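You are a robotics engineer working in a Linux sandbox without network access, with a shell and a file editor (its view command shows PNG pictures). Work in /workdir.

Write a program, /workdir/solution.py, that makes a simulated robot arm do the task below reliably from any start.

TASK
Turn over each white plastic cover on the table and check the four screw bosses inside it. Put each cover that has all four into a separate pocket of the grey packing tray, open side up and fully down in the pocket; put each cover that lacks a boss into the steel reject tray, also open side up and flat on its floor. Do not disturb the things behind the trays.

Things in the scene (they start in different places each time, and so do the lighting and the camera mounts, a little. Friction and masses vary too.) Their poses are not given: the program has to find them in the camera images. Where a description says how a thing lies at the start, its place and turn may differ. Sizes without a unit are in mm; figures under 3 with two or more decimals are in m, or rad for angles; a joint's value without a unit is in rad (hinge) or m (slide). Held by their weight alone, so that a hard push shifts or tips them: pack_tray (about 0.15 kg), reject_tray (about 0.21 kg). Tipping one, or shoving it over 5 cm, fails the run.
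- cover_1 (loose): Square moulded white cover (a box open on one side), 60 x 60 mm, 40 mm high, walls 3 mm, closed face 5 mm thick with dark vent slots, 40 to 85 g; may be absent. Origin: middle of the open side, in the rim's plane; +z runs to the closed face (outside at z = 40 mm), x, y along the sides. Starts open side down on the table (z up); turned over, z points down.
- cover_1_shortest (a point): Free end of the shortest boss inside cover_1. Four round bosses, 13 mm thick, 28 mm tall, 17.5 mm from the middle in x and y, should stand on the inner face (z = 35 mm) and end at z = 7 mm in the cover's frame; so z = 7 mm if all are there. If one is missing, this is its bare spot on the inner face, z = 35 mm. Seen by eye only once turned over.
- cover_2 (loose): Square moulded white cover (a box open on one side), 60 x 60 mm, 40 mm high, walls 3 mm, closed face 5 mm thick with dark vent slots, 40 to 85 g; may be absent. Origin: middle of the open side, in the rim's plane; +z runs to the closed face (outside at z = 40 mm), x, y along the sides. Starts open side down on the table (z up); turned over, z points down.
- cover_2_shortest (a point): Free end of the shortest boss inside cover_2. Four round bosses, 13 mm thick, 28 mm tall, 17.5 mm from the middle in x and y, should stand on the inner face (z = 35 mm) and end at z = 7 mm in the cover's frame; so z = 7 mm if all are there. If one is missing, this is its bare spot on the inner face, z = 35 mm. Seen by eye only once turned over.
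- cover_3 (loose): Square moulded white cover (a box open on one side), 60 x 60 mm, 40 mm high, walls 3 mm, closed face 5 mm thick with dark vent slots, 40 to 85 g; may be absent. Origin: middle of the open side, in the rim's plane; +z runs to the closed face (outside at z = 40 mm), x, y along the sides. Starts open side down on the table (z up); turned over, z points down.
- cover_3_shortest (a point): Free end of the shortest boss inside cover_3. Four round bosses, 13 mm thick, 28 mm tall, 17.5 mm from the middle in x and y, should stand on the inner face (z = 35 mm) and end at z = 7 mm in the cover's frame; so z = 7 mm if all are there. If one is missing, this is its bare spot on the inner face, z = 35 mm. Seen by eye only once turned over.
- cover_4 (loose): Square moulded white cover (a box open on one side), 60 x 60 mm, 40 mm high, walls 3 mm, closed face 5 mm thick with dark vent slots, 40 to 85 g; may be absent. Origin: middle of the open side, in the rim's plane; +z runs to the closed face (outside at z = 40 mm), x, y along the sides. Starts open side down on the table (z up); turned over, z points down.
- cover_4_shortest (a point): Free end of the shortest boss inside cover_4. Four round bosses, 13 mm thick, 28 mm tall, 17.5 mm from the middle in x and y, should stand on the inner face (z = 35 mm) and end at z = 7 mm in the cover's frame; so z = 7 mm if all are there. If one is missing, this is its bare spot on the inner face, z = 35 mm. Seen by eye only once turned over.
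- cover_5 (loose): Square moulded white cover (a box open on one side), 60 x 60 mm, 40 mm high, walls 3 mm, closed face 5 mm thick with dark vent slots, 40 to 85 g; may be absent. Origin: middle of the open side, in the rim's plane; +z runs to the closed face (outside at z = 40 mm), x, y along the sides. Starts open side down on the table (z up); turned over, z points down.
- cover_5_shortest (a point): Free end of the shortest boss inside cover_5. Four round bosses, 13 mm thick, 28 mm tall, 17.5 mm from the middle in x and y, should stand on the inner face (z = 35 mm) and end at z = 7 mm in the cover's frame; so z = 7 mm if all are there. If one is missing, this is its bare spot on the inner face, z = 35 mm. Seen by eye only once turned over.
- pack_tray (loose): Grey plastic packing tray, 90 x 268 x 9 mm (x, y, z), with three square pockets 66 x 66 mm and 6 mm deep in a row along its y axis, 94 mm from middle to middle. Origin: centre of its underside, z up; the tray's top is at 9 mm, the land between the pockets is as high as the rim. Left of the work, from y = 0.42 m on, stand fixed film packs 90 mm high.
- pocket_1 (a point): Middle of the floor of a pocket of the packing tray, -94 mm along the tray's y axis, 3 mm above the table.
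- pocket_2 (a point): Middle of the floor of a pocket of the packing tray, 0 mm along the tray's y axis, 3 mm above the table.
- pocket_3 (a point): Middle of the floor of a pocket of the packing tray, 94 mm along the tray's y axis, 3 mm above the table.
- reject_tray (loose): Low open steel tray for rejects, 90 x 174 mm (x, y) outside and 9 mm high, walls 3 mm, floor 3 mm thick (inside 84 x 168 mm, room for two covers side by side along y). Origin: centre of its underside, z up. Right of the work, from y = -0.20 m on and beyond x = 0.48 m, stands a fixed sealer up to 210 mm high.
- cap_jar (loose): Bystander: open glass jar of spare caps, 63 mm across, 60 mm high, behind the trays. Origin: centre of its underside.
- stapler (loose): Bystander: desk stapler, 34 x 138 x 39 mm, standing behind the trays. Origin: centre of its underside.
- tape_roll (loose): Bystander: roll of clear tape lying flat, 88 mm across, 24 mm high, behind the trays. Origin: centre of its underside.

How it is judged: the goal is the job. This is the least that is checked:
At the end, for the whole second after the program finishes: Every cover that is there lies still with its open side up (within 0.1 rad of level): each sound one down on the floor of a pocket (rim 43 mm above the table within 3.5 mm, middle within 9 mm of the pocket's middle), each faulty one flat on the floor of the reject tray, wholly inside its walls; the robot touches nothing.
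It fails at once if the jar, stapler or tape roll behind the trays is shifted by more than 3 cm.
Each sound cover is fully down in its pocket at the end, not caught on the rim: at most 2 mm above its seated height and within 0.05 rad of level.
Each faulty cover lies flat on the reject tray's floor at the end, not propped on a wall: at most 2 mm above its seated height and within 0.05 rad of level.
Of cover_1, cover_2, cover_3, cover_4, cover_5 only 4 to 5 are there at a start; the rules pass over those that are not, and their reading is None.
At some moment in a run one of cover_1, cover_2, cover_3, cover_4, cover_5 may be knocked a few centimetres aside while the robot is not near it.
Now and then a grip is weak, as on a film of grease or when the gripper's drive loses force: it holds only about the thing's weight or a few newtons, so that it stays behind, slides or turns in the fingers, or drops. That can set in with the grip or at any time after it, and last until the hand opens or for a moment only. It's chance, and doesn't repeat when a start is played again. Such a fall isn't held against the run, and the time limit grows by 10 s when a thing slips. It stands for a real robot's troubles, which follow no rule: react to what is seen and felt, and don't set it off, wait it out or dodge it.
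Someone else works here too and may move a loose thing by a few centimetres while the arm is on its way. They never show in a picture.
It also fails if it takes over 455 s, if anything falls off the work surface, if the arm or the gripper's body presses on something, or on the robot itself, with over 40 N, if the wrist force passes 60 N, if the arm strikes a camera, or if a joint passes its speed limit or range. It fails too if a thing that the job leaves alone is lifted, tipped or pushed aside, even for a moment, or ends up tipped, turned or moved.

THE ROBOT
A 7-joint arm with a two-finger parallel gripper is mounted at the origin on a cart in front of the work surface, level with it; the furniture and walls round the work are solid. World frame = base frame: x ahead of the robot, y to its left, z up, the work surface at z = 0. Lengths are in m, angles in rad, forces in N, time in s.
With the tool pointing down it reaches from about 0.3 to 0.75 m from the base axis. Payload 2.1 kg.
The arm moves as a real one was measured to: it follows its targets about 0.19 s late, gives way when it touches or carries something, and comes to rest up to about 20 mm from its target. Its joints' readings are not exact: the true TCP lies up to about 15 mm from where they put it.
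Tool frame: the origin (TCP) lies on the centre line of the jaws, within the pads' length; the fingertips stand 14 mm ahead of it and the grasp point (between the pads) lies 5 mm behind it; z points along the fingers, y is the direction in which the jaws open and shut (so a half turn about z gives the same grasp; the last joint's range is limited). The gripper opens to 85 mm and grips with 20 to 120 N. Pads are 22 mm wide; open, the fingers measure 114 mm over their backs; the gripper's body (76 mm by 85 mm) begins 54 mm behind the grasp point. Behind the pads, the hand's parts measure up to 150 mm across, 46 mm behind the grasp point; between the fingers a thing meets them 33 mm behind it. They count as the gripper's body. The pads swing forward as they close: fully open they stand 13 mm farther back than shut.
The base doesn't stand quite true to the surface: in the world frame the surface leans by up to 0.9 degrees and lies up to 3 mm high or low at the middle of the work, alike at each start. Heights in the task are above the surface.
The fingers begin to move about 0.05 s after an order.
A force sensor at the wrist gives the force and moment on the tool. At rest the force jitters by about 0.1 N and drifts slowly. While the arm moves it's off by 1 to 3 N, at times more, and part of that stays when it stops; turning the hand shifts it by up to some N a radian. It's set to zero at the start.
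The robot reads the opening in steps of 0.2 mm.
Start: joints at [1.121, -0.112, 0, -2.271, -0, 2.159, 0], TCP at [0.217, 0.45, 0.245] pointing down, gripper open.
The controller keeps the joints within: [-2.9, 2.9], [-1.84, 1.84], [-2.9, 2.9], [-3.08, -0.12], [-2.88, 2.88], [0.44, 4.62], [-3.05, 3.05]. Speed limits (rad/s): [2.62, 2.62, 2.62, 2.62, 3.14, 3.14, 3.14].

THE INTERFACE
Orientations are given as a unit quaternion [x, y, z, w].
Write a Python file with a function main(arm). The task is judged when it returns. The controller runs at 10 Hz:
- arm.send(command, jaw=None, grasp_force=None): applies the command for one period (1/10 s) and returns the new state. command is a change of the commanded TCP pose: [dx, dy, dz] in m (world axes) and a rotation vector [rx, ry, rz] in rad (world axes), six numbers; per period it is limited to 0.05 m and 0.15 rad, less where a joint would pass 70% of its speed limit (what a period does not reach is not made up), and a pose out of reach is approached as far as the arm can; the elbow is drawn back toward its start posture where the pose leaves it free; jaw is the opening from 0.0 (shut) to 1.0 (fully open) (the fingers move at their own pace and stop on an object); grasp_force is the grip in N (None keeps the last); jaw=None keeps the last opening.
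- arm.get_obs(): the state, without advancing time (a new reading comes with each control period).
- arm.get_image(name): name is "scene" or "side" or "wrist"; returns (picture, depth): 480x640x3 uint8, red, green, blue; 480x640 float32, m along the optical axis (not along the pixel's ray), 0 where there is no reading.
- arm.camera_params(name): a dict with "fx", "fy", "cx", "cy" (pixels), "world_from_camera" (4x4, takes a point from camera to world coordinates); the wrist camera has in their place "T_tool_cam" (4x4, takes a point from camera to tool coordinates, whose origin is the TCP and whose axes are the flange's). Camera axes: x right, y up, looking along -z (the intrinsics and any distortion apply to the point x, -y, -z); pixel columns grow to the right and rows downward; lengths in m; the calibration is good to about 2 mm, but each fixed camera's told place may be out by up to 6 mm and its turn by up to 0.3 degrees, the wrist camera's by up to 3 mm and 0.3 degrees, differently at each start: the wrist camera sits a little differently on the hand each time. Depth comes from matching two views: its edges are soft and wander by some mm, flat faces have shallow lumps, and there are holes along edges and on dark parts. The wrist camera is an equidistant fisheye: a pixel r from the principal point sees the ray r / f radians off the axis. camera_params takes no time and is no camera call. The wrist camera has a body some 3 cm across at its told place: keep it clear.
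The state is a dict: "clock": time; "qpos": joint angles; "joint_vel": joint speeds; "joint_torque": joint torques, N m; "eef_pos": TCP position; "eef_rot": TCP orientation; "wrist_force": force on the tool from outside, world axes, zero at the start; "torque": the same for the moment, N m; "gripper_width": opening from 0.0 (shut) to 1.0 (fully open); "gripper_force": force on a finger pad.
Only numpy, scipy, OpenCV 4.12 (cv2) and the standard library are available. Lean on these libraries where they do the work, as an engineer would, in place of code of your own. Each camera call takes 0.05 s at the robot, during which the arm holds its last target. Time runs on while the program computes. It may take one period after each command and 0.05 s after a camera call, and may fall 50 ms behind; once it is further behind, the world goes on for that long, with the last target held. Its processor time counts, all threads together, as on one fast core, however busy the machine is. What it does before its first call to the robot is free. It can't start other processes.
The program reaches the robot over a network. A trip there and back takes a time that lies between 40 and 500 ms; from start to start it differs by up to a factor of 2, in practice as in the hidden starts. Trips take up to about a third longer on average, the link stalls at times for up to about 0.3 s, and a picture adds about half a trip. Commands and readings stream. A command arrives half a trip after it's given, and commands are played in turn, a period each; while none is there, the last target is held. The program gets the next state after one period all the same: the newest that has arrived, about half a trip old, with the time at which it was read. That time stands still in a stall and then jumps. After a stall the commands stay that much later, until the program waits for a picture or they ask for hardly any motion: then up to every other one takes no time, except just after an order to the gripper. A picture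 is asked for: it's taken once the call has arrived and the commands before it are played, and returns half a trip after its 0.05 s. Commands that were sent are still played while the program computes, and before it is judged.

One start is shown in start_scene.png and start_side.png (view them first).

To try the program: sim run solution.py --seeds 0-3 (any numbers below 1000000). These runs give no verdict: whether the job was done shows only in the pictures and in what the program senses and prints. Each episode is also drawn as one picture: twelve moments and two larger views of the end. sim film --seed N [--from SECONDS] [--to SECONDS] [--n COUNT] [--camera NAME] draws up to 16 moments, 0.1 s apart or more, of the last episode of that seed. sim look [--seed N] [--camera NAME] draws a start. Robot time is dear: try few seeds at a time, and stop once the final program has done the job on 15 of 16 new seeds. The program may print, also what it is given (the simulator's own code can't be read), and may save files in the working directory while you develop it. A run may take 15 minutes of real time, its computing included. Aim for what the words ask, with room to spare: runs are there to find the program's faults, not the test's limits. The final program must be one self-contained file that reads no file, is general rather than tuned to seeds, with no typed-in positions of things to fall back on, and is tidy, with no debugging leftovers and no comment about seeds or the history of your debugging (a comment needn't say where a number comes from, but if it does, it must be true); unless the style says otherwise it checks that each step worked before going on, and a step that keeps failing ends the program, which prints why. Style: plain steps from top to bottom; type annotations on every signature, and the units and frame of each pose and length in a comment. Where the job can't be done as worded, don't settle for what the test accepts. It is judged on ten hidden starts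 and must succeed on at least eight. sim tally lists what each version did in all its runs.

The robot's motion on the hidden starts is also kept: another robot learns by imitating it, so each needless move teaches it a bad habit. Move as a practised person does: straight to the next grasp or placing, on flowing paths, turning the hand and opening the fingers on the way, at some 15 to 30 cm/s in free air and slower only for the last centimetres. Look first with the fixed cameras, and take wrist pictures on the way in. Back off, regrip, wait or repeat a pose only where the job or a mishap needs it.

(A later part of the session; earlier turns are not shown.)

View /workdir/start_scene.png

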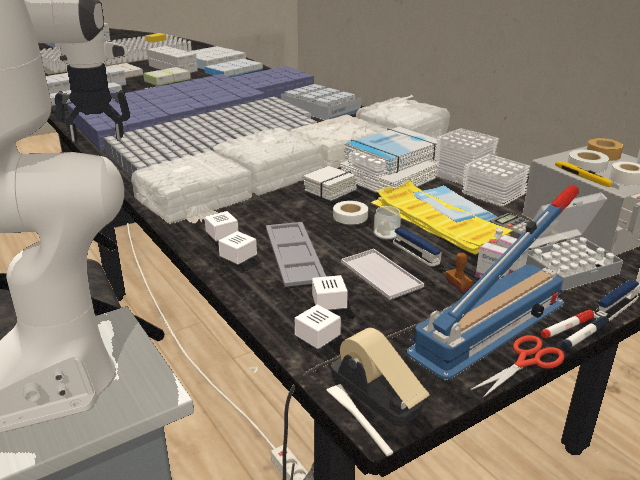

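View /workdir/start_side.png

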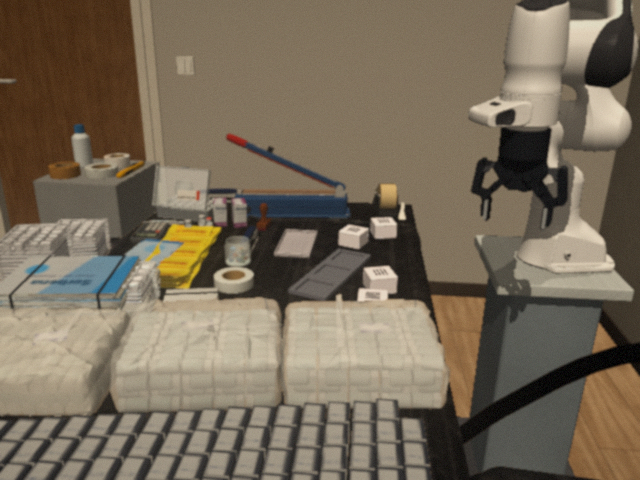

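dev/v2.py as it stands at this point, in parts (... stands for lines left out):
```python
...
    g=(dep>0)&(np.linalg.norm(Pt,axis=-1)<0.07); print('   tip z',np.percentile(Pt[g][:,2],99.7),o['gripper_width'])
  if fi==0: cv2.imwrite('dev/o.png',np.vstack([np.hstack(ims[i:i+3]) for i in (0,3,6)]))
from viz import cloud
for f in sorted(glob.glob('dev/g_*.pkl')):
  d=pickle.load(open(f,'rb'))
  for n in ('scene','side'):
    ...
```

```bash
cd /workdir; python3 - <<'E'
s=open('dev/p1.py').read()
s=s[:s.index('def fit_cover(')]
s=s.replace('''UP = np.array([0.0, 0.0, 1.0])
''','''# The arm: modified Denavit-Hartenberg rows (a in m, d in m, alpha in rad) and joints in rad.
LINKS = [(0.0, 0.333, 0.0), (0.0, 0.0, -np.pi / 2), (0.0, 0.316, np.pi / 2),
         (0.0825, 0.0, np.pi / 2), (-0.0825, 0.384, -np.pi / 2), (0.0, 0.0, np.pi / 2),
         (0.088, 0.0, np.pi / 2)]
TOOL_LENGTH = 0.2664  # m, from the last joint's frame to the TCP
START_JOINTS = np.array([1.121, -0.112, 0.0, -2.271, 0.0, 2.159, 0.0])
ELBOW_PULL = np.array([0.0, 1.0, 1.0, 1.0, 1.0, 1.0, 0.0]) * 0.06  # toward the start, per period
# Inside the true limits, short of a stretched elbow and of a flipped wrist.
JOINTS_LOW = np.array([-2.7, -1.7, -2.7, -2.95, -1.75, 0.6, -2.9])
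JOINTS_HIGH = np.array([2.7, 1.7, 2.7, -0.6, 1.75, 3.3, 2.9])
# How the arm gives way, from a fit to logged moves.
JOINT_STIFFNESS = np.diag([40.0, 30.0, 50.0, 25.0, 35.0, 25.0, 10.0])  # N m / rad
TOOL_STIFFNESS = np.diag([450.0] * 3 + [15.0] * 3)                     # N / m and N m / rad
JOINT_FRICTION = np.array([0.9, 1.0, 0.7, 0.8, 0.75, 0.8, 0.45])       # N m
SAG_FORCE = 3.7                                                        # N, downward at the TCP

# Moving and gripping.
PERIOD = 0.1            # s
FREE_SPEED = 0.25       # m/s
LIFT_SPEED = 0.14       # m/s
NEAR_SPEED = 0.08       # m/s
TOUCH_SPEED = 0.03      # m/s
TURN_SPEED = 1.25       # rad/s
JAW_TRAVEL = 0.085      # m
JAW_OPEN = 0.080        # m, on the way to a cover
JAW_RELEASE = 0.074     # m
GRIP_FORCE = 50.0       # N
BUMP_FORCE = 15.0       # N
GRIP_BACK = 0.006       # m, from a cover's middle back along the fingers to the TCP
LOOK_BACK = 0.070       # m, from a grasp back along the fingers to where the picture is taken
HOVER = 0.050           # m, from a cover's resting place up to where the picture is taken
LEAST_CLEARANCE = 0.003  # m
MOST_MISHAPS = 12
TIME_LIMIT = 440.0      # s

UP = np.array([0.0, 0.0, 1.0])
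''')
s=s.replace('''    rotation = Rotation.from_matrix(end[:3, :3] @ start[:3, :3].T)
    return np.concatenate([end[:3, 3] - start[:3, 3], rotation.as_rotvec()])
''','''    rotation = cv2.Rodrigues(end[:3, :3] @ start[:3, :3].T)[0]
    return np.concatenate([end[:3, 3] - start[:3, 3], rotation.ravel()])
''')
s=s.replace('''@dataclass
class Tray:''','''def tilt(cover: Array) -> float:
    """Angle (rad) by which a cover at this pose is off lying flat on one of its faces."""
    return float(np.arccos(min(1.0, np.abs(cover[2, :3]).max())))


def nearest_axis(pose: Array, direction: Array) -> Array:
    """The axis of `pose`, either way round, that is nearest to `direction` (parent's axes)."""
    along = direction @ pose[:3, :3]
    index = np.abs(along).argmax()
    return pose[:3, index] * np.sign(along[index])


def upright_axes(jaws: Array, up: Array) -> Array:
    """3x3 rotation of a hand that points against `up`, with its y axis along `jaws`."""
    return np.column_stack([np.cross(up, jaws), jaws, -up])


def hand_coordinates(pose: Array) -> Array:
    """A tool pose as x, y, z (m), heading, lean and roll (rad).

    The heading is within half a turn of the bearing from the base, as the last joint needs.
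    """
    heading, lean, roll = Rotation.from_matrix(pose[:3, :3] * [1, -1, -1]).as_euler("ZYX")
    bearing = np.arctan2(pose[1, 3], pose[0, 3])
    heading = bearing + (heading - bearing + np.pi) % (2 * np.pi) - np.pi
    return np.array([*pose[:3, 3], heading, lean, roll])


def hand_poses(coordinates: Array) -> Array:
    """A stack of tool poses from rows of hand coordinates (m, rad)."""
    poses = np.tile(np.eye(4), (len(coordinates), 1, 1))
    poses[:, :3, :3] = Rotation.from_euler("ZYX", coordinates[:, 3:]).as_matrix() * [1, -1, -1]
    poses[:, :3, 3] = coordinates[:, :3]
    return poses


def backed_off(tool: Array, distance: float) -> Array:
    """A tool pose drawn back along the fingers by `distance` (m)."""
    return shifted(tool, -distance * tool[:3, 2])


@dataclass
class Tray:''')
s=s.replace('''    def seat(self, slot: float) -> Array:
        """Middle of the floor at a slot (m, table frame)."""
        return self.pose[:3, 3] + slot * self.pose[:3, 1] + TRAY_FLOOR * UP
''','''    def seat(self, slot: float) -> Array:
        """Pose of a cover that lies open side up at a slot."""
        return self.pose @ make_pose(np.diag([1, -1, -1]), [0.0, slot, TRAY_FLOOR + COVER_HALF[2]])

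    def slot_of(self, cover: Array) -> Optional[float]:
        """The slot at which a cover at this pose lies open side up, flat on the floor, if any."""
        for slot in self.slots:
            offset = cover[:3, 3] - self.seat(slot)[:3, 3]
            if (facing(cover) == "up" and tilt(cover) < 0.04 and abs(offset[2]) < 0.0018
                    and length(offset) < 0.014):
                return slot
        return None
''')
s+='''def seen_through(view: View, cover: Array) -> float:
    """The share of the rays aimed at a cover's pose that go on past it: near 0 if it is there."""
    rays, aim = view.points - view.eye, cover[:3, 3] - view.eye
    aimed = (rays @ aim) ** 2 > length(rays) ** 2 * (aim @ aim - 0.047 ** 2)
    eye = to_local(cover, view.eye[None])
    rays = to_local(cover, view.points[aimed]) - eye + 1e-12
    half = COVER_HALF - 0.004
    sides = np.array([(-half - eye) / rays, (half - eye) / rays])
    enters, leaves = sides.min(axis=0).max(axis=-1), sides.max(axis=0).min(axis=-1)
    crosses = enters < leaves
    passes = crosses & ((1.0 - leaves) * length(rays) > 0.010 + 3 * view.noise)
    return passes.sum() / max(crosses.sum(), 1)


def fit_cover(view: View, points: Array, guesses: Array) -> tuple[Array, float]:
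    """The cover pose that suits the points (m) best, from a stack of guesses, and a score to 1."""
    few, many = thinned(points, 90), thinned(points, 700)
    rough = agreement(cover_misfit(guesses, few, view.eye), 0.006)
    best, best_score = guesses[0], -1.0
    for _ in range(3):
        guess = guesses[rough.argmax()]
        pose = fit_pose(lambda p: cover_misfit(p, many, view.eye), guess, range(6), 1.5 * view.noise)
        score = agreement(cover_misfit(pose, many, view.eye), 2.5 * view.noise)
        score -= seen_through(view, pose)
        if score > best_score:
            best, best_score = pose, float(score)
        if score > 0.8:
            break
        rough[guesses[:, :3, 2] @ guess[:3, 2] > 0.9] = -1.0
    return best, best_score


def resting_poses(middle: Array, floor: float) -> Array:
    """A stack of poses: every way a cover can rest at height `floor` (m) near `middle` (m, x, y)."""
    angles = [(yaw, pitch) for pitch, span in ((0, 90), (180, 90), (90, 360))
              for yaw in range(0, span, 15)]
    rotations = Rotation.from_euler("ZY", angles, degrees=True).as_matrix()
    shifts = np.array(list(product(np.linspace(-0.014, 0.014, 5), repeat=2)))
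    poses = np.tile(np.eye(4), (len(rotations), len(shifts), 1, 1))
    poses[..., :3, :3] = rotations[:, None]
    poses[..., :2, 3] = middle + shifts
    poses[..., 2, 3] = floor + (np.abs(rotations[:, 2]) @ COVER_HALF)[:, None]
    return poses.reshape(-1, 4, 4)


def one_per_cell(points: Array, cell: float) -> Array:
    """One of the points (m) from each cube of side `cell` (m), so that near faces don't outweigh."""
    keys = np.floor(points / cell).astype(np.int64) @ [1 << 24, 1 << 12, 1]
    return points[np.unique(keys, return_index=True)[1]]


def covers_among(view: View, points: Array) -> Iterator[Array]:
    """The pose of each cover that these white points (m) of the view show."""
    points = one_per_cell(points[in_work_area(points) & (points[:, 2] < 0.105)], 0.004)
    while len(points) > 100:
        tree, seeds = cKDTree(points[:, :2]), thinned(points[:, :2], 150)
        counts = tree.query_ball_point(seeds, 0.035, return_length=True)
        if counts.max() < 100:
            return
        middle = seeds[counts.argmax()]
        for _ in range(3):
            near = tree.query_ball_point(middle, 0.045, return_sorted=True)
            middle = np.percentile(points[near, :2], [3, 97], axis=0).mean(axis=0)
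        heap = points[near]
        floor = 2 * COVER_HALF[2] if np.percentile(heap[:, 2], 90) > 0.075 else 0.0
        cover, score = fit_cover(view, heap[heap[:, 2] > floor], resting_poses(middle, floor))
        used = box_distance(to_local(cover, points), COVER_HALF) < 0.003 + 4 * view.noise
        inside = (cover[:2, 3] < WORK_HIGH - [0.005, 0.025]).all()
        if score > 0.55 and used.sum() >= 100 and inside:
            yield cover
        else:
            used[near] = True
        points = points[~used]


def held_cover(view: View, tool: Array, expected: Array) -> Array:
    """Pose (tool frame) of the cover in the hand at pose `tool`; it may have slid or turned."""
    points = view.white_points(0.015)
    local = to_local(tool, points)
    points = points[(np.abs(local[:, 1] - expected[1, 3]) < 0.031) & (length(local) < 0.065)
                    & ((points[:, 2] > 0.047) | (length(local) < 0.045))]
    if len(points) < 200:
        raise Mishap("no cover is to be seen in the hand")
    steps = np.linspace(-0.016, 0.016, 5)
    guesses = [nudged(expected, np.array([x, 0.0, z, 0.0, angle, 0.0]))
               for x, z, angle in product(steps, steps, np.radians(range(0, 360, 15)))]
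    cover, score = fit_cover(view, one_per_cell(points, 0.002), tool @ np.array(guesses))
    if score < 0.55:
        raise Mishap("the cover in the hand can't be made out")
    return np.linalg.inv(tool) @ cover


def has_all_bosses(view: View, cover: Array) -> Optional[bool]:
    """Whether the cover at this pose has its four bosses; None if the view can't tell."""
    eye = to_local(cover, view.eye[None])
    if -eye[0, 2] < 0.7 * length(eye[0]):
        return None
    local = to_local(cover, view.points[length(view.points - cover[:3, 3]) < 0.06])
    crossings = ray_crossings(local, eye, BOSS_END_Z)
    found = []
    for boss in product((-BOSS_OFFSET, BOSS_OFFSET), repeat=2):
        beyond_end = local[length(crossings - boss) < BOSS_RADIUS - 0.001, 2] - BOSS_END_Z
        at_end, past_end = (np.abs(beyond_end) < 0.004).sum(), (beyond_end > 0.008).sum()
        if past_end > max(8, 4 * at_end):
            return False
        found.append(at_end > max(8, past_end))
    return True if all(found) else None


def find_tray(view: View, tray: Tray, yaws: Array, allowed: Callable[[Array], Array]) -> Array:
    """Pose of a tray as a light rectangle on the dark table.

    It is turned by one of `yaws` (rad), and its middle is at a place (m) that `allowed` passes.
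    """
    cell, size, middle = 0.004, 201, (WORK_LOW + WORK_HIGH) / 2  # m, cells, m
    low = (np.abs(view.points[:, 2]) < 0.016) & in_work_area(view.points - [0.03, 0.0, 0.0])
    places = (ray_crossings(view.points[low], view.eye, 0.005) - middle) / cell + size / 2
    votes = np.histogram2d(*places.T, bins=size, range=[(0, size)] * 2,
                           weights=np.clip(2 * (view.shade[low] - 1.7), -1, 1))[0]
    votes = np.clip(votes, -1, 1).astype(np.float32)
    grid = np.dstack([*(np.indices((size, size)) - size // 2) * cell, np.zeros((size, size))])
    cells = np.round(2 * tray.half[::-1] / cell).astype(int) | 1
    best_score, best = 0.0, None
    for yaw in yaws:
        warp = cv2.getRotationMatrix2D((size // 2, size // 2), -np.degrees(yaw), 1.0)
        turned = cv2.warpAffine(votes, warp, (size, size))
        inner, outer = (cv2.boxFilter(turned, -1, tuple(map(int, cells + rim)), normalize=False,
                                      borderType=cv2.BORDER_CONSTANT) for rim in (0, 6))
        scores = (2 * inner - outer) / cells.prod()
        better = scores > max(best_score, 0.15)
        middles = to_parent(make_pose(turn(UP, yaw), [*middle, 0.0]), grid[better])
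        scores = scores[better] * allowed(middles)
        if scores.any():
            best_score, best = scores.max(), make_pose(turn(UP, yaw), middles[scores.argmax()])
    if best is None:
        raise Mishap(f"the {tray.name} is not to be seen")
    return best


def refine_tray(view: View, tray: Tray) -> Array:
    """Pose of a tray from its relief in a wrist view; it may be some cm from where it was."""
    heights = view.points[:, 2]
    points = view.points[(heights > 0.0018) & (heights < 0.012) & (view.shade > 1.2)]
    points = points[tray.slab_distance(to_local(tray.pose, points)) < 0.04]
    walls, floor = points[points[:, 2] > 0.005], points[points[:, 2] <= 0.005]
    if len(walls) < 50:
        raise Mishap(f"the {tray.name} is not under the hand")
    few = np.vstack([thinned(walls, 80), thinned(floor, 60)])
    many = np.vstack([thinned(walls, 1200), thinned(floor, 800)])
    shifts = np.array(list(product(np.linspace(-0.048, 0.048, 17), repeat=2)))
    guesses = np.array([[nudged(tray.pose, np.append(np.zeros(5), yaw))] * len(shifts)
                        for yaw in np.linspace(-0.24, 0.24, 7)])
    guesses[..., :2, 3] += shifts
    guesses = guesses.reshape(-1, 4, 4)
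    rough = agreement(tray.surface_distance(to_local(guesses, few)), 0.004)
    rough -= 0.5 * length(guesses[:, :3, 3] - tray.pose[:3, 3])
    pose = fit_pose(lambda p: tray.surface_distance(to_local(p, many)), guesses[rough.argmax()],
                    (0, 1, 5), 1.5 * view.noise)
    own = to_local(pose, many)
    own = own[tray.slab_distance(own) < 0.008]
    if len(own) < 200 or agreement(tray.surface_distance(own), 2.5 * view.noise) < 0.7:
        raise Mishap(f"the {tray.name} does not match what the wrist camera sees")
    return pose


# ---------------------------------------------------------------------------------------------
# The arm
# ---------------------------------------------------------------------------------------------

def link_poses(joints: Array) -> Array:
    """Poses (arm frame) of the seven joints' frames and of the tool, at these joints (rad)."""
    poses, pose = np.empty((8, 4, 4)), np.eye(4)
    for i, (a, d, alpha) in enumerate(LINKS):
        c, s, ca, sa = cos(joints[i]), sin(joints[i]), cos(alpha), sin(alpha)
        pose = poses[i] = pose @ np.array([[c, -s, 0.0, a], [s * ca, c * ca, -sa, -d * sa],
                                           [s * sa, c * sa, ca, d * ca], [0.0, 0.0, 0.0, 1.0]])
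    poses[7] = backed_off(pose, -TOOL_LENGTH)
    return poses


def jacobian(links: Array) -> Array:
    """The tool's twist (m, rad; arm axes) per rad of each joint, from the links' poses."""
    axes = links[:7, :3, 2]
    return np.vstack([np.cross(axes, links[7, :3, 3] - links[:7, :3, 3]).T, axes.T])


def follow(joints: Array, tool: Array, periods: float = 1.0) -> Array:
    """The joints (rad) that the controller comes to in `periods` for a tool pose (arm frame)."""
    pull = periods * ELBOW_PULL * (START_JOINTS - joints)
    for _ in range(2):
        links = link_poses(joints)
        matrix = jacobian(links)
        wanted = twist_between(links[7], tool) - matrix @ pull
        change = pull + matrix.T @ np.linalg.solve(matrix @ matrix.T + 1e-4 * np.eye(6), wanted)
        joints, pull = joints + change, np.zeros(7)
    return joints


class Hand:
    """Moves the tool along smooth paths, works the jaws and takes pictures."""

    def __init__(self, arm: Any) -> None:
        self.arm = arm
        self.state = arm.get_obs()
        self.joints = START_JOINTS                 # rad, as foreseen for `goal`
        self.goal = link_poses(START_JOINTS)[7]    # arm frame: where the tool is to be
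        self.sent = self.goal                      # arm frame: the controller's target
        self.sliding = np.zeros(7)                 # from -1 to 1: which way each joint last moved
        self.trim = np.zeros(6)                    # m, rad: added to the goal, learnt at rest
        self.level = np.eye(4)                     # arm frame to table frame
        self.offset = np.zeros(3)                  # m, wrist camera's places to the fixed camera's
        self.jaw = JAW_TRAVEL                      # m, the opening that is asked for
        self.held: Optional[Array] = None          # tool frame: pose of the cover in the hand

    def reading(self) -> Array:
        """The tool's pose by the joint readings (arm frame)."""
        return make_pose(Rotation.from_quat(self.state["eef_rot"]).as_matrix(), self.state["eef_pos"])

    def pose(self) -> Array:
        """Where the tool is (table frame)."""
        return self.level @ self.reading()

    def opening(self) -> float:
        """The gap between the pads (m)."""
        return self.state["gripper_width"] * JAW_TRAVEL

    def grips_cover(self) -> bool:
        """Whether the jaws, told to shut, stand as wide as a cover."""
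        return self.jaw == 0.0 and abs(self.opening() - 2 * COVER_HALF[0]) < 0.005

    def step(self, goal: Array) -> None:
        """One period toward `goal` (arm frame), leading it by what friction and sag will take."""
        aim = nudged(goal, self.trim)
        joints = follow(self.joints, aim)
        if np.abs(joints - self.joints).max() > 0.14 and length(twist_between(self.goal, goal)) > 0.01:
            self.step(nudged(self.goal, twist_between(self.goal, goal) / 2))
            self.step(goal)
            return
        self.sliding = np.clip(self.sliding + (joints - self.joints) / 0.002, -1.0, 1.0)
        matrix = jacobian(link_poses(joints))
        stiffness = JOINT_STIFFNESS + matrix.T @ TOOL_STIFFNESS @ matrix
        torques = JOINT_FRICTION * self.sliding + SAG_FORCE * matrix[2]
        target = nudged(aim, matrix @ np.linalg.solve(stiffness, torques))
        self.state = self.arm.send(twist_between(self.sent, target), jaw=self.jaw / JAW_TRAVEL,
                                   grasp_force=GRIP_FORCE)
        self.joints, self.goal, self.sent = joints, goal, target
        if self.held is not None and not self.grips_cover():
            self.held = None
            raise Mishap("the cover slipped out of the fingers")

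    def move(self, legs: Sequence[tuple[Array, float]], guarded: bool = True) -> None:
        """Flow through legs of (end pose, speed in m/s), rounding the corners. Stops at a bump."""
        corners = np.array([hand_coordinates(pose)
                            for pose in [self.level @ self.goal] + [pose for pose, _ in legs]])
        strides = np.diff(corners, axis=0)
        durations = np.maximum(length(strides[:, :3]) / [speed for _, speed in legs],
                               length(strides[:, 3:]) / TURN_SPEED)
        times = np.append(0.0, np.cumsum(durations + 1e-6))
        blend = np.hanning(8)[1:-1]
        ticks = PERIOD * np.arange(2 - len(blend), np.ceil(times[-1] / PERIOD) + len(blend))
        path = np.column_stack([np.convolve(np.interp(ticks, times, column), blend / blend.sum(),
                                            "valid") for column in corners.T])
        free_force = self.state["wrist_force"]
        for goal in np.linalg.inv(self.level) @ hand_poses(path):
            self.step(goal)
            if guarded and length(self.state["wrist_force"] - free_force) > BUMP_FORCE:
                raise Mishap("the hand bumped into something")

    def rest(self, least_periods: int = 0) -> None:
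        """Hold the goal until the readings show that the arm has stopped."""
        for count in range(15):
            velocity = jacobian(link_poses(self.state["qpos"])) @ self.state["joint_vel"]
            if count >= least_periods and length(velocity * [1, 1, 1, 0.2, 0.2, 0.2]) < 0.008:
                return
            self.step(self.goal)

    def learn_trim(self) -> Array:
        """At rest in free air: make up for the twist (m, rad) that is missing, and return it."""
        missing = twist_between(self.reading(), self.goal)
        self.trim = self.trim + missing
        return missing

    def look(self) -> View:
        """A wrist picture, taken as the arm comes to rest; it renews the table frame."""
        for _ in range(2):
            self.step(self.goal)
        images, params = self.arm.get_image("wrist"), self.arm.camera_params("wrist")
        self.state = self.arm.get_obs()
        camera = shifted(self.reading() @ params["T_tool_cam"], self.offset)
        view, level = make_view(images, params, camera, fisheye=True)
        self.level = level @ make_pose(np.eye(3), self.offset)
        missing = twist_between(self.reading(), self.goal)
        if length(missing * [1, 1, 1, 0.2, 0.2, 0.2]) > 0.010:
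            self.learn_trim()
        return view

    def align(self, view: View, seen: Array, expected: Array) -> Array:
        """Shift the table frame and `view` so that a thing's pose `seen` meets `expected`.

        That takes up the joint readings' error; a thing that is farther off has been moved.
        Returns the thing's pose in the new frame.
        """
        shift = (expected[:3, 3] - seen[:3, 3]) * [1, 1, 0]
        if length(shift) > 0.020 or length(self.offset + shift) > 0.022:
            return seen
        self.offset, self.level = self.offset + shift, shifted(self.level, shift)
        view.points, view.eye = view.points + shift, view.eye + shift
        return shifted(seen, shift)

    def scene_view(self) -> View:
        """A picture from the fixed scene camera."""
        images, params = self.arm.get_image("scene"), self.arm.camera_params("scene")
        self.state = self.arm.get_obs()
        return make_view(images, params, np.asarray(params["world_from_camera"]), fisheye=False)[0]

    def set_jaws(self, opening: float) -> None:
        """Open or shut the jaws to `opening` (m), and wait until they are there or grip."""
        self.jaw = opening
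        for _ in range(20):
            before = self.opening()
            self.step(self.goal)
            gripping = self.state["gripper_force"] > 0.3 * GRIP_FORCE or self.opening() < 0.063
            if opening == 0.0 and gripping and abs(self.opening() - before) < 0.001:
                return
            if abs(self.opening() - opening) < 0.006:
                return


# ---------------------------------------------------------------------------------------------
# Planning
# ---------------------------------------------------------------------------------------------

def hand_balls(opening: float, held: Optional[Array] = None) -> Array:
    """Rows of x, y, z (tool frame) and radius (m): balls that fill the hand and a held cover."""
    sides = (-1, 1)
    balls = [(0.005 * x, (opening / 2 + 0.007) * y, z, 0.0075)
             for x, y, z in product(sides, sides, (0.001, -0.020))]
    balls += [(0.0, (opening / 2 + 0.015) * y, z, 0.018) for y, z in product(sides, (-0.058, -0.085))]
    balls += [(0.028 * x, y, z, 0.010)
              for x, y, z in product(sides, (-0.03, 0.0, 0.03), (-0.069, -0.095))]
    balls += [(0.0, 0.0, -0.135, 0.048), (0.0, 0.0, -0.200, 0.055), (0.045, 0.045, -0.195, 0.035),
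              (-0.066, 0.022, -0.129, 0.024)]
    if held is not None:
        rim = [(x, y, z) for x, y, z in product((-0.025, 0.0, 0.025), (-0.025, 0.0, 0.025),
                                                (-0.015, 0.015)) if x or y]
        balls += [(*point, 0.006) for point in to_parent(held, np.array(rim))]
    return np.array(balls)


@dataclass
class World:
    """What is known of the things on the table."""
    pack: Tray
    reject: Tray
    loose: list[Array]      # poses of the covers that are still to be done
    total: int              # how many covers there are
    near_edge: float        # m, x of the table's edge toward the robot
    clutter: Array          # m, distance to the things round the work, on a grid
    in_progress: Optional[Array] = None  # pose of the loose cover that was just stood on its side

    def trays(self) -> tuple[Tray, Tray]:
        """Both trays."""
        return self.pack, self.reject

    def finished(self) -> list[Array]:
        """Poses of the covers that lie in their trays."""
        return [tray.seat(slot) for tray in self.trays() for slot in tray.filled]

    def distance(self, points: Array, ignored: Any = None) -> Array:
        """Distance (m) from points (m) to everything but the table and one cover or tray."""
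        cells = ((points - GRID_CORNER) / GRID_CELL).reshape(-1, 3).T
        result = ndimage.map_coordinates(self.clutter, cells, order=1, mode="nearest")
        result = np.minimum(result.reshape(points.shape[:-1]), length(points[..., :2]) - 0.12)
        covers = [cover for cover in self.loose + self.finished() if cover is not ignored]
        low = points[..., 2] < max([cover[2, 3] for cover in covers], default=0.0) + 0.085
        near = points[low]
        distances = [box_distance(to_local(cover, near), COVER_HALF) for cover in covers]
        distances += [tray.slab_distance(to_local(tray.pose, near))
                      for tray in self.trays() if tray is not ignored]
        result[low] = np.minimum.reduce([result[low], *distances])
        return result

    def clearance(self, tools: Array, balls: Array, ignored: Any = None) -> Array:
        """The least gap (m) round the balls at each tool pose of a stack."""
        return (self.distance(to_parent(tools, balls[:, :3]), ignored) - balls[:, 3]).min(axis=-1)


def height_of(tools: Array, balls: Array) -> Array:
    """Height (m) of the balls' lowest point at each tool pose of a stack."""
    return (to_parent(tools, balls[:, :3])[..., 2] - balls[:, 3]).min(axis=-1)


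def route(world: World, start: Array, end: Array, balls: Array) -> tuple[Array, Array]:
    """The lowest clear way between two tool poses: the poses above them that it runs between."""
    ends = np.array([hand_coordinates(start), hand_coordinates(end)])
    for height in np.arange(0.055, 0.25, 0.012):
        ends[:, 2] = np.maximum(ends[:, 2], height)
        tools = hand_poses(np.linspace(*ends, 16))
        if min(world.clearance(tools, balls).min(), height_of(tools, balls).min()) > 0.014:
            break
    return tools[0], tools[-1]


def reach(world: World, joints: Array, start: Array, end: Array) -> Optional[Array]:
    """The joints (rad) after a move between two tool poses, or None if the arm can't make it."""
    first, last = hand_coordinates(start), hand_coordinates(end)
    span = max(length(last[:3] - first[:3]) / 0.07, length(last[3:] - first[3:]) / 0.25)
    path = np.linspace(first, last, int(span) + 3)
    path[:-1, 2] = np.maximum(path[:-1, 2], 0.085)
    for tool in hand_poses(np.vstack([path[1:], last])):
        before, joints = joints, follow(joints, tool, 3.0)
        if ((joints < JOINTS_LOW) | (joints > JOINTS_HIGH) | (np.abs(joints - before) > 0.7)).any():
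            return None
    links = link_poses(joints)
    wrist = np.vstack([links[[4, 6], :3, 3], links[[3, 4], :3, 3].mean(axis=0)])
    if length(twist_between(links[7], end)) > 0.002 or world.distance(wrist[:2]).min() < 0.085:
        return None
    return joints


def effort(start: Array, end: Array) -> float:
    """What a move between two tool poses costs, in m of travel."""
    change = hand_coordinates(end) - hand_coordinates(start)
    return float(length(change[:3]) + 0.12 * abs(change[3]))


def tightness(clearance: Array, ample: float) -> Array:
    """What a clearance (m) of less than `ample` (m) costs, in m of travel."""
    return np.where(clearance < LEAST_CLEARANCE, np.inf, 20.0 * np.maximum(0.0, ample - clearance))


@dataclass
class Grasp:
    """A way to take a cover."""
    cover: Array       # the cover's pose
    tool: Array        # the tool's pose
    end_lean: float    # rad, the hand's lean when it sets the cover down
    finishes: bool     # whether the open side is then up
    cost: float        # m of travel


def grasps_of(cover: Array) -> Iterator[Grasp]:
    """All ways to take a cover at this pose, each with the cost of its kind."""
    up, state = nearest_axis(cover, UP), facing(cover)
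    for jaws in (sign * cover[:3, i] for i in (0, 1) for sign in (1, -1)):
        if abs(jaws @ up) > 0.5:
            continue
        axes = upright_axes(jaws, up)
        # Lean at the grasp (degrees), turn on the way (degrees), cost (m).
        options = [(0, 0, 1.0), (25, 0, 1.0), (-25, 0, 1.0)]
        if state == "down":
            options += [(-35, 90, 0.0), (-45, 90, 0.05), (-27, 90, 0.05)]
        elif state == "up":
            options = [(30, 0, 0.0), (15, 0, 0.03), (45, 0, 0.05), (0, 0, 0.06)]
        elif axes[:, 0] @ cover[:3, 2] > 0.5:
            options += [(-55, 90, 0.0), (-50, 90, 0.06), (-45, 90, 0.12)]
        for lean, swing, cost in options:
            tool = make_pose(turn(-jaws, np.radians(lean)) @ axes, cover[:3, 3])
            yield Grasp(cover, backed_off(tool, GRIP_BACK), np.radians(lean + swing),
                        state == "up" or (state == "side" and swing > 0), cost)


def approach(grasp: Grasp) -> Array:
    """A stack of tool poses along the way in to a grasp."""
    return np.array([backed_off(grasp.tool, back) for back in np.linspace(0.0, LOOK_BACK, 4)])


def workable_grasps(hand: Hand, world: World, covers: Sequence[Array]) -> Iterator[tuple[Grasp, Array]]:
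    """The grasps of these covers that are clear and in reach, best first, with the joints (rad)."""
    balls, here = hand_balls(JAW_OPEN), hand.pose()
    grasps = [grasp for cover in covers for grasp in grasps_of(cover)]
    for grasp in grasps:
        tools = approach(grasp)
        grasp.cost += effort(here, tools[-1]) - 5.0 * max(0.0, grasp.cover[2, 3] - 0.03)
        grasp.cost += tightness(world.clearance(tools, balls, grasp.cover).min(), 0.014)
        grasp.cost += tightness(height_of(grasp.tool, balls), 0.0)
    for grasp in sorted(grasps, key=lambda g: g.cost):
        joints = reach(world, hand.joints, here, grasp.tool) if grasp.cost < np.inf else None
        if joints is not None:
            yield grasp, joints


@dataclass
class Spot:
    """A place to set a cover down."""
    middle: Array                  # m, x and y of the cover's middle
    heading: float                 # rad
    lean: float                    # rad; the cover rests on the face that comes nearest to it
    tray: Optional[Tray] = None    # None on the bare table
    slot: float = 0.0              # m, y in the tray frame

    def tool(self, held: Array) -> Array:
        """The tool's pose when a cover held at `held` (tool frame) rests here."""
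        up = nearest_axis(held, np.array([-sin(self.lean), 0.0, -cos(self.lean)]))
        in_tool = upright_axes(nearest_axis(held, np.array([0.0, 1.0, 0.0])), up)
        jaws = np.array([sin(self.heading), -cos(self.heading), 0.0])
        rotation = upright_axes(jaws, UP) @ in_tool.T
        height = np.abs(up @ held[:3, :3]) @ COVER_HALF + (TRAY_FLOOR if self.tray else 0.0)
        return make_pose(rotation, [*self.middle, height] - rotation @ held[:3, 3])


def tray_spot(tray: Tray, slot: float, heading: float, lean: float) -> Spot:
    """The spot at a tray's slot, with `heading` (rad) brought square to the tray."""
    axis = nearest_axis(tray.pose, np.array([cos(heading), sin(heading), 0.0]))
    return Spot(tray.seat(slot)[:2, 3], np.arctan2(axis[1], axis[0]), lean, tray, slot)


def plan_tray_spot(world: World, tray: Tray, joints: Array, start: Array, held: Array,
                   lean: float) -> Optional[Spot]:
    """The best free slot for a cover held at `held` (tool frame), from tool pose `start`."""
    balls, options = hand_balls(JAW_RELEASE, held), []
    for slot, quarter in product(set(tray.slots) - tray.filled, range(4)):
        spot = tray_spot(tray, slot, np.arctan2(tray.pose[1, 0], tray.pose[0, 0])
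                         + quarter * np.pi / 2, lean)
        tool = spot.tool(held)
        tools = np.array([shifted(tool, rise * UP) for rise in (0.0, 0.025)])
        cost = effort(start, tool) + tightness(world.clearance(tools, balls, tray).min(), 0.014)
        if cost < np.inf and facing(tool @ held) == "up":
            options.append((cost, spot, tool))
    for _, spot, tool in sorted(options, key=lambda option: option[0]):
        if reach(world, joints, start, tool) is not None:
            return spot
    return None


def plan_table_spot(world: World, joints: Array, start: Array, held: Array,
                    lean: float) -> Optional[Spot]:
    """The best free place on the table for a cover held at `held` (tool frame), from `start`.

    It has room for the hand both to let go and to take the cover again for its next move.
    """
    places = np.array(list(product(np.arange(world.near_edge + 0.075, WORK_HIGH[0] - 0.07, 0.015),
                                   np.arange(WORK_LOW[1] + 0.06, WORK_HIGH[1] - 0.06, 0.02), [0.0])))
    room = world.distance(places + 0.005 * UP)
    places, room = places[room > 0.052], room[room > 0.052]
    trays_middle = (world.pack.pose[:3, 3] + world.reject.pose[:3, 3]) / 2
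    travel = length(places - start[:3, 3] * [1, 1, 0]) + 0.5 * length(places - trays_middle)
    travel += tightness(room, 0.066) / 2 + 2.0 * np.maximum(0.0, world.near_edge + 0.11 - places[:, 0])
    shifts = np.zeros((len(places), 4, 4))
    shifts[:, :3, 3] = places
    bearings, heading_now = np.arctan2(places[:, 1], places[:, 0]), hand_coordinates(start)[3]
    options = []
    for heading in np.radians([*range(-120, -30, 18), *range(60, 150, 18)]):
        # Sideways to the arm, the hand can lean far both ways.
        fits = np.flatnonzero(np.abs(np.abs(heading - bearings) - np.pi / 2) < 0.6)
        tool = Spot(np.zeros(2), heading, lean).tool(held)
        letting_go = world.clearance(tool + shifts[fits], hand_balls(JAW_RELEASE, held))
        costs = travel[fits] + tightness(letting_go, 0.022) + 0.12 * abs(heading - heading_now)
        fits, costs = fits[costs < np.inf], costs[costs < np.inf]
        onward = [g for g in grasps_of(tool @ held) if g.cost < 0.2 and abs(g.tool[:3, 1] @ tool[:3, 1]) > 0.9]
        for grasp in onward:
            clearance = world.clearance(grasp.tool + shifts[fits], hand_balls(JAW_OPEN))
            totals = costs + 2 * grasp.cost + tightness(clearance, 0.022)
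            options += [(totals[i], heading, places[fits[i]], grasp.tool)
                        for i in np.argsort(totals)[:4] if totals[i] < np.inf]
    for _, heading, place, regrasp in sorted(options, key=lambda option: option[0])[:30]:
        spot = Spot(place[:2], heading, lean)
        there = reach(world, joints, start, spot.tool(held))
        if there is not None and reach(world, there, spot.tool(held), shifted(regrasp, place)) is not None:
            return spot
    return None


# ---------------------------------------------------------------------------------------------
# The job
# ---------------------------------------------------------------------------------------------

def laid_flat(cover: Array) -> Array:
    """A cover's pose without the slight tilt and lift that coarse depth gives it."""
    if tilt(cover) > 0.2:
        return cover
    up = nearest_axis(cover, UP)
    flat = nudged(cover, np.append(np.zeros(3), np.cross(up, UP)))
    height = np.abs(flat[2, :3]) @ COVER_HALF
    return shifted(flat, (height - flat[2, 3]) * UP) if flat[2, 3] < height + 0.012 else flat


def first_survey(hand: Hand) -> World:
    """Find the covers, the trays, the table's edge and the things round the work."""
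    view = hand.scene_view()
    covers = [laid_flat(cover) for cover in covers_among(view, view.white_points(0.018))]
    pack = Tray("packing tray", np.array([0.045, 0.134]), np.array([0.033, 0.033]),
                hollows=(-0.094, 0.0, 0.094), slots=(-0.094, 0.0, 0.094), play=0.0012)
    reject = Tray("reject tray", np.array([0.045, 0.087]), np.array([0.042, 0.084]),
                  hollows=(0.0,), slots=(-0.044, 0.044), play=0.006)
    yaws = np.radians(np.arange(-90, 90, 2))
    pack.pose = find_tray(view, pack, yaws, in_work_area)
    reject.pose = find_tray(view, reject, yaws,
                            lambda places: pack.slab_distance(to_local(pack.pose, places)) > 0.035)

    points = view.points
    table = points[in_work_area(points) & (np.abs(points[:, 2]) < 0.006)]
    is_robot = (points[:, 0] < WORK_LOW[0]) | (length(points - hand.pose()[:3, 3] - 0.15 * UP) < 0.22)
    inner = (points[:, 0] < 0.70) & (np.abs(points[:, 1] - 0.11) < 0.27)
    things = points[(points[:, 2] > 0.016) & ~is_robot & ~inner]
    for cover in covers:
        things = things[box_distance(to_local(cover, things), COVER_HALF) > 0.02]
    cells = np.round((things - GRID_CORNER) / GRID_CELL).astype(int)
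    counts = np.zeros(GRID_SHAPE)
    np.add.at(counts, tuple(cells[(cells >= 0).all(axis=1) & (cells < GRID_SHAPE).all(axis=1)].T), 1)
    solid = np.cumsum(counts[..., ::-1], axis=-1)[..., ::-1] >= 2
    clutter = (ndimage.distance_transform_edt(~solid) - 0.5) * GRID_CELL
    return World(pack, reject, covers, len(covers), np.percentile(table[:, 0], 1), clutter)


def note_covers(hand: Hand, world: World, view: View) -> None:
    """Add the covers in a view that are not yet known to the loose ones."""
    points = view.white_points(0.018)
    in_hand = [] if hand.held is None else [hand.pose() @ hand.held]
    for cover in world.finished() + world.loose:
        points = points[box_distance(to_local(cover, points), COVER_HALF) > 0.014]
    for cover in in_hand:
        points = points[length(points - cover[:3, 3]) > 0.065]
    world.loose += [laid_flat(cover) for cover in covers_among(view, points)]


def survey(hand: Hand, world: World) -> None:
    """Bring the trays and the covers up to date: any of them may have been moved."""
    view = hand.scene_view()
    for tray in world.trays():
        yaws = np.arctan2(tray.pose[1, 0], tray.pose[0, 0]) + np.radians(np.arange(-20, 21, 2))
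        tray.pose = find_tray(view, tray, yaws, lambda places: length(places - tray.pose[:3, 3]) < 0.07)
        tray.filled = {slot for slot in tray.filled if seen_through(view, tray.seat(slot)) < 0.3}
    world.loose, world.in_progress = [], None
    note_covers(hand, world, view)
    if hand.held is None and len(world.loose + world.finished()) < world.total:
        # The arm may hide one: look from above, and again from the side with the arm raised.
        above = np.array([[*(WORK_LOW + WORK_HIGH) / 2, 0.30, 0.0, 0.2, 0.0]])
        above[0, 3] = np.copysign(np.pi / 2, hand_coordinates(hand.pose())[3])
        travel(hand, world, hand_poses(above)[0])
        note_covers(hand, world, hand.look())
        note_covers(hand, world, hand.scene_view())


def travel(hand: Hand, world: World, end: Array) -> None:
    """Go to a tool pose over the things in between."""
    opening = JAW_OPEN if hand.held is None else 2 * COVER_HALF[0]
    first, last = route(world, hand.level @ hand.goal, end, hand_balls(opening, hand.held))
    hand.move([(first, LIFT_SPEED), (last, FREE_SPEED), (end, LIFT_SPEED)])


def is_near(tool: Array, other: Array, distance: float) -> bool:
    """Whether two tool poses are within `distance` (m) and face much the same way."""
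    twist = twist_between(tool, other)
    return bool(length(twist[:3]) < distance and length(twist[3:]) < 0.35)


def is_blocked(view: View, tool: Array, balls: Array, own: Array) -> bool:
    """Whether the view shows a cover other than the one at pose `own` in the way of the balls."""
    points = view.white_points(0.014)
    points = points[(points[:, 2] < 0.065) & (length(points - tool[:3, 3]) < 0.18)]
    points = to_local(tool, points[box_distance(to_local(own, points), COVER_HALF) > 0.012])
    return bool((length(points[:, None] - balls[:, :3]) < balls[:, 3]).any(axis=1).sum() > 40)


def sight_cover(hand: Hand, world: World, expected: Array) -> tuple[View, Array]:
    """Take a wrist picture of the loose cover at about pose `expected`, and renew its pose."""
    view = hand.look()
    points = view.white_points(0.012)
    points = points[length(points[:, :2] - expected[:2, 3]) < 0.10]
    others = [cover for cover in world.loose if cover is not expected]
    for cover in covers_among(view, points):
        distances = [length(cover[:3, 3] - known[:3, 3])
                     for known in [expected, *others, *world.finished()]]
        if np.argmin(distances) == 0:
            cover = hand.align(view, cover, expected)
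            world.loose = [*others, cover]
            return view, cover
    raise Mishap("a cover is not where it was")


@dataclass
class Carry:
    """What is to become of the cover in the hand."""
    tray: Optional[Tray]   # the tray it belongs in; None if it goes back on the table
    lean: float            # rad, the hand's lean when it sets the cover down
    spot: Optional[Spot]   # None if a new one is needed


def plan_carry(hand: Hand, world: World, view: View, cover: Array) -> tuple[Grasp, Optional[Carry]]:
    """The best grasp of the cover at this pose, and, if it's seen from there, where to take it."""
    sound = has_all_bosses(view, cover)
    tray = None if sound is None else world.pack if sound else world.reject
    if tray and len(tray.filled) == len(tray.slots):
        raise Mishap(f"the {tray.name} has no room for another cover")
    rest = replace(world, loose=[other for other in world.loose if other is not cover])
    for grasp, joints in workable_grasps(hand, world, [cover]):
        held = np.linalg.inv(grasp.tool) @ cover
        in_sight = is_near(hand.pose(), backed_off(grasp.tool, LOOK_BACK), 0.04)
        if not grasp.finishes:
            spot = plan_table_spot(rest, joints, grasp.tool, held, grasp.end_lean)
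        elif tray:
            spot = plan_tray_spot(rest, tray, joints, grasp.tool, held, grasp.end_lean)
        elif not is_near(hand.pose(), backed_off(grasp.tool, LOOK_BACK), 0.01):
            return grasp, None
        else:
            continue
        if spot:
            return grasp, Carry(spot.tray, grasp.end_lean, spot) if in_sight else None
    raise Mishap("there is no clear way to move a cover")


def take_cover(hand: Hand, world: World) -> Optional[Carry]:
    """Go to the next cover, look at it and grip it. None if it turns out to be in its tray."""
    covers = world.loose if world.in_progress is None else [world.in_progress]
    world.in_progress = None
    grasp, _ = next(workable_grasps(hand, world, covers), (None, None))
    if grasp is None:
        raise Mishap("no cover can be reached")
    hand.jaw = JAW_OPEN
    for _ in range(3):
        travel(hand, world, backed_off(grasp.tool, LOOK_BACK))
        view, cover = sight_cover(hand, world, grasp.cover)
        for tray, sound in zip(world.trays(), (True, False)):
            if tray.slot_of(cover) is not None and has_all_bosses(view, cover) == sound:
                tray.filled.add(tray.slot_of(cover))
                world.loose.pop()
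                return None
        grasp, carry = plan_carry(hand, world, view, cover)
        if carry:
            break
    else:
        raise Mishap("no good view of a cover")
    if is_blocked(view, grasp.tool, hand_balls(JAW_OPEN), cover):
        raise Mishap("another cover is in the hand's way")

    hand.move([(backed_off(grasp.tool, 0.045), LIFT_SPEED), (grasp.tool, NEAR_SPEED)])
    hand.rest()
    if length(hand.pose()[:3, 3] - grasp.tool[:3, 3]) > 0.009:
        raise Mishap("the fingers did not get round the cover")
    hand.set_jaws(0.0)
    if not hand.grips_cover():
        raise Mishap("the jaws missed the cover")
    hand.held = np.linalg.inv(hand.pose()) @ cover
    hand.held[1, 3] = 0.0
    world.loose.pop()
    return carry


def plan_spot(hand: Hand, world: World, carry: Carry) -> Spot:
    """A new spot for the cover in the hand: in its tray if that can be done, else on the table."""
    start, spot = hand.pose(), None
    if carry.tray:
        spot = plan_tray_spot(world, carry.tray, hand.joints, start, hand.held, carry.lean)
    for lean in (np.clip(carry.lean, -0.3, 0.3), carry.lean, -0.3):
        spot = spot or plan_table_spot(world, hand.joints, start, hand.held, lean)
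    if spot is None:
        raise Mishap("there is no clear place for the cover in the hand")
    return spot


def hover_over_spot(hand: Hand, world: World, carry: Carry) -> Spot:
    """Bring the cover over its spot, and measure both in one wrist picture."""
    spot, carry.spot = carry.spot or plan_spot(hand, world, carry), None
    for _ in range(4):
        travel(hand, world, shifted(spot.tool(hand.held), HOVER * UP))
        view = hand.look()
        hand.held = held_cover(view, hand.pose(), hand.held)
        if spot.tray:
            spot.tray.pose = hand.align(view, refine_tray(view, spot.tray), spot.tray.pose)
            spot = tray_spot(spot.tray, spot.slot, spot.heading, spot.lean)
        tool, balls = spot.tool(hand.held), hand_balls(JAW_RELEASE, hand.held)
        if is_blocked(view, tool, balls, hand.pose() @ hand.held):
            raise Mishap("another cover is in the way")
        fingers_low = height_of(tool, hand_balls(JAW_RELEASE)) < (TRAY_HEIGHT if spot.tray else 0.001)
        if (world.clearance(tool, balls, spot.tray) < 0.0 or (spot.tray and facing(tool @ hand.held) != "up")
                or reach(world, hand.joints, hand.pose(), tool) is None or (spot.tray and fingers_low)):
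            carry.tray = None if fingers_low else carry.tray
            spot = plan_spot(hand, world, carry)
        elif is_near(hand.pose(), shifted(tool, HOVER * UP), 0.025):
            return spot
    raise Mishap("the cover can't be lined up with its place")


def lower_and_release(hand: Hand, spot: Spot) -> Array:
    """Lower the held cover until it rests at the spot, and let go. Returns the cover's pose."""
    tool = spot.tool(hand.held)
    seat = tool @ hand.held
    legs = [(shifted(tool, 0.030 * UP), LIFT_SPEED), (shifted(tool, 0.011 * UP), NEAR_SPEED)]
    if spot.tray and spot.tray.play < 0.005:
        hand.move(legs)
        hand.rest(3)
        for _ in range(4):
            off = twist_between(hand.pose() @ hand.held, seat)
            if np.abs(off[:2] @ seat[:2, :2]).max() + COVER_HALF[0] * abs(off[5]) < spot.tray.play:
                break
            hand.learn_trim()
            hand.rest(7)
        legs = []
    free_force = hand.state["wrist_force"]
    for press in (0.004, 0.008):
        hand.move([*legs, (shifted(tool, -press * UP), TOUCH_SPEED)])
        hand.rest(2)
        legs, gap = [], (hand.pose() @ hand.held)[2, 3] - seat[2, 3]
        if gap < 0.002:
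            break
    if gap > 0.003:
        raise Mishap("the cover is caught on something")
    cover = hand.pose() @ hand.held
    hand.held = None
    hand.goal = shifted(hand.goal, (press - 0.001) * UP)
    hand.set_jaws(JAW_RELEASE)
    return shifted(seat, (cover[:3, 3] - seat[:3, 3]) * [1, 1, 0])


def check_seated(hand: Hand, world: World, tray: Tray, expected: Array) -> None:
    """Rise from the cover just laid at pose `expected`, and see that it is fully down in its tray."""
    hand.move([(shifted(hand.level @ hand.goal, 0.06 * UP), LIFT_SPEED)])
    view = hand.look()
    points = view.white_points(0.012)
    points = points[box_distance(to_local(expected, points), COVER_HALF) < 0.015]
    slots = [tray.slot_of(cover) for cover in covers_among(view, points)]
    if not slots or slots[0] is None:
        raise Mishap(f"a cover is not fully down in the {tray.name}")
    tray.filled.add(slots[0])


def recover(hand: Hand, world: World) -> None:
    """After a mishap: lift the hand clear, and see how things lie now."""
    if hand.held is None and hand.opening() > 0.05:
        hand.set_jaws(JAW_OPEN)
    here = hand.level @ hand.goal
    hand.move([(shifted(here, max(0.0, 0.125 - here[2, 3]) * UP), LIFT_SPEED)], guarded=False)
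    if hand.held is None:
        hand.jaw = JAW_OPEN
    hand.rest(2)
    survey(hand, world)


def main(arm: Any) -> None:
    """Do the job, one grip at a time, and print how it ended."""
    cv2.setNumThreads(1)
    hand = Hand(arm)
    try:
        world = first_survey(hand)
    except Mishap as mishap:
        print(f"Stopped: {mishap}.")
        return
    carry, mishaps, upset = None, 0, False
    while upset or hand.held is not None or world.loose:
        if mishaps > MOST_MISHAPS or hand.state["clock"] > TIME_LIMIT:
            print("Stopped: too many mishaps." if mishaps > MOST_MISHAPS else "Stopped: out of time.")
            return
        try:
            if upset:
                recover(hand, world)
                upset = False
            elif hand.held is None:
                carry = take_cover(hand, world)
            else:
                spot = hover_over_spot(hand, world, carry)
                cover = lower_and_release(hand, spot)
                if spot.tray:
                    check_seated(hand, world, spot.tray, cover)
                    survey(hand, world)
                else:
                    world.loose.append(cover)
                    world.in_progress = cover
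        except Mishap as mishap:
            print(f"{hand.state['clock']:.0f} s: {mishap}.")
            mishaps, upset = mishaps + 1, True
    print(f"{len(world.pack.filled)} covers packed and {len(world.reject.filled)} rejected, "
          f"of {world.total} seen at the start.")
'''
s=s.replace("from dataclasses import dataclass, field\nfrom itertools import product\n","from dataclasses import dataclass, field, replace\nfrom itertools import product\nfrom math import cos, sin\n")
s=s.replace('''WORK_HIGH = np.array([0.72, 0.42])
''','''WORK_HIGH = np.array([0.72, 0.42])
# The grid that maps the things round the work (m, table frame).
GRID_CORNER = np.array([0.20, -0.48, 0.0])
GRID_CELL = 0.01
GRID_SHAPE = (76, 116, 32)
''')
open('solution.py','w').write(s)
E
cat > dev/t2.py <<'E'
import sys; sys.path.insert(0,'.')
from solution import *
import solution as S,pickle,glob,time
cv2.setNumThreads(1)
np.set_printoptions(precision=3,suppress=True,linewidth=170)
class Fake:
    def __init__(s,d): s.d=d
    def get_obs(s): return s.d['obs']
    def get_image(s,n): return s.d[n][0]
    def camera_params(s,n): return s.d[n][1]
def put(h,q,T):
    h.joints=q;h.goal=T;h.state=dict(h.state,eef_pos=T[:3,3],eef_rot=Rotation.from_matrix(T[:3,:3]).as_quat())
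def hc(T): c=hand_coordinates(T);return np.r_[c[:3],np.degrees(c[3:5]).round()]
for f in sorted(glob.glob('dev/g_*.pkl')):
    h=Hand(Fake(pickle.load(open(f,'rb'))));t=time.time();w=first_survey(h)
    print(f,len(w.loose),round(w.near_edge,3),round(time.time()-t,2),w.pack.pose[:2,3],w.pack.pose[:2,0],w.reject.pose[:2,3])
    kinds=[w.pack,w.pack,w.reject,w.pack,w.reject];np.random.default_rng(0).shuffle(kinds)
    while w.loose:
        t=time.time();g,q=next(workable_grasps(h,w,w.loose));t1=time.time()
        w.loose=[c for c in w.loose if c is not g.cover];held=np.linalg.inv(g.tool)@g.cover
        c1=w.clearance(g.tool,hand_balls(JAW_OPEN))
        sp=plan_table_spot(w,q,g.tool,held,g.end_lean);t2=time.time()
        if sp is None: print('NO STATION');continue
        T=sp.tool(held);q=reach(w,q,g.tool,T);put(h,q,T);cov=T@held;c2=w.clearance(T,hand_balls(JAW_RELEASE,held))
        tr=kinds.pop()
        for g2,q in workable_grasps(h,w,[cov]):
            held=np.linalg.inv(g2.tool)@cov
            s2=plan_tray_spot(w,tr,q,g2.tool,held,g2.end_lean) if g2.finishes else None
            if s2: break
        else: print('NO SLOT');continue
        T2=s2.tool(held);q=reach(w,q,g2.tool,T2);put(h,q,T2)
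        print(' ',hc(g.tool),hc(T),hc(g2.tool)[4],hc(T2),np.array([c1,c2,w.clearance(g2.tool,hand_balls(JAW_OPEN)),w.clearance(T2,hand_balls(JAW_RELEASE,held),tr)]),np.round([t1-t,t2-t1,time.time()-t2],2))
        tr.filled.add(s2.slot)
E
OMP_NUM_THREADS=1 python3 dev/t2.py
```

```text
dev/g_1799217275426_679.pkl 5 0.314 0.7 [0.659 0.253] [0.985 0.174] [ 0.592 -0.029]
NO STATION
  [  0.525   0.281   0.025  82.    -35.   ] [ 0.585  0.115  0.033 78.    55.   ] -55.0 [  0.674   0.163   0.028 100.     35.   ] [0.015 0.01  0.02  0.03 ] [0.07 0.05 0.04]
  [  0.5     0.179   0.025 108.    -35.   ] [  0.522   0.194   0.033 114.     55.   ] -55.0 [  0.658   0.256   0.028 100.     35.   ] [0.022 0.025 0.021 0.033] [0.06 0.06 0.04]
  [  0.449   0.068   0.025 106.    -35.   ] [  0.447   0.074   0.033 114.     55.   ] -55.0 [  0.642   0.349   0.028 100.     35.   ] [0.045 0.064 0.024 0.013] [0.04 0.08 0.03]
  [  0.432  -0.093   0.025  38.    -35.   ] [ 0.451 -0.026  0.033 60.    55.   ] -55.0 [ 0.592 -0.07   0.028 90.    35.   ] [0.031 0.043 0.027 0.095] [0.03 0.09 0.04]
dev/g_1799217276118_928.pkl 5 0.31 0.67 [0.609 0.268] [ 0.995 -0.105] [ 0.627 -0.022]
  [  0.458   0.196   0.025  80.    -35.   ] [  0.487   0.194   0.033 132.     55.   ] -55.0 [ 0.599  0.178  0.028 84.    35.   ] [0.018 0.031 0.017 0.064] [0.09 0.05 0.04]
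  [  0.423   0.092   0.025  80.    -35.   ] [  0.473   0.134   0.033 114.     55.   ] -55.0 [ 0.609  0.272  0.028 84.    35.   ] [0.015 0.036 0.024 0.033] [0.08 0.06 0.04]
  [  0.451  -0.016   0.025  60.    -35.   ] [ 0.49   0.035  0.033 96.    55.   ] -55.0 [  0.615   0.362   0.028 174.     35.   ] [0.015 0.045 0.028 0.012] [0.06 0.07 0.03]
  [  0.431  -0.129   0.025 110.    -35.   ] [  0.458  -0.046   0.033 114.     55.   ] -50.0 [ 0.624 -0.062  0.028 86.    40.   ] [0.012 0.078 0.035 0.057] [0.04 0.08 0.04]
Traceback (most recent call last):
  File "/workdir/dev/t2.py", line 19, in <module>
    t=time.time();g,q=next(workable_grasps(h,w,w.loose));t1=time.time()
                      ~~~~^^^^^^^^^^^^^^^^^^^^^^^^^^^^^^
StopIteration
```

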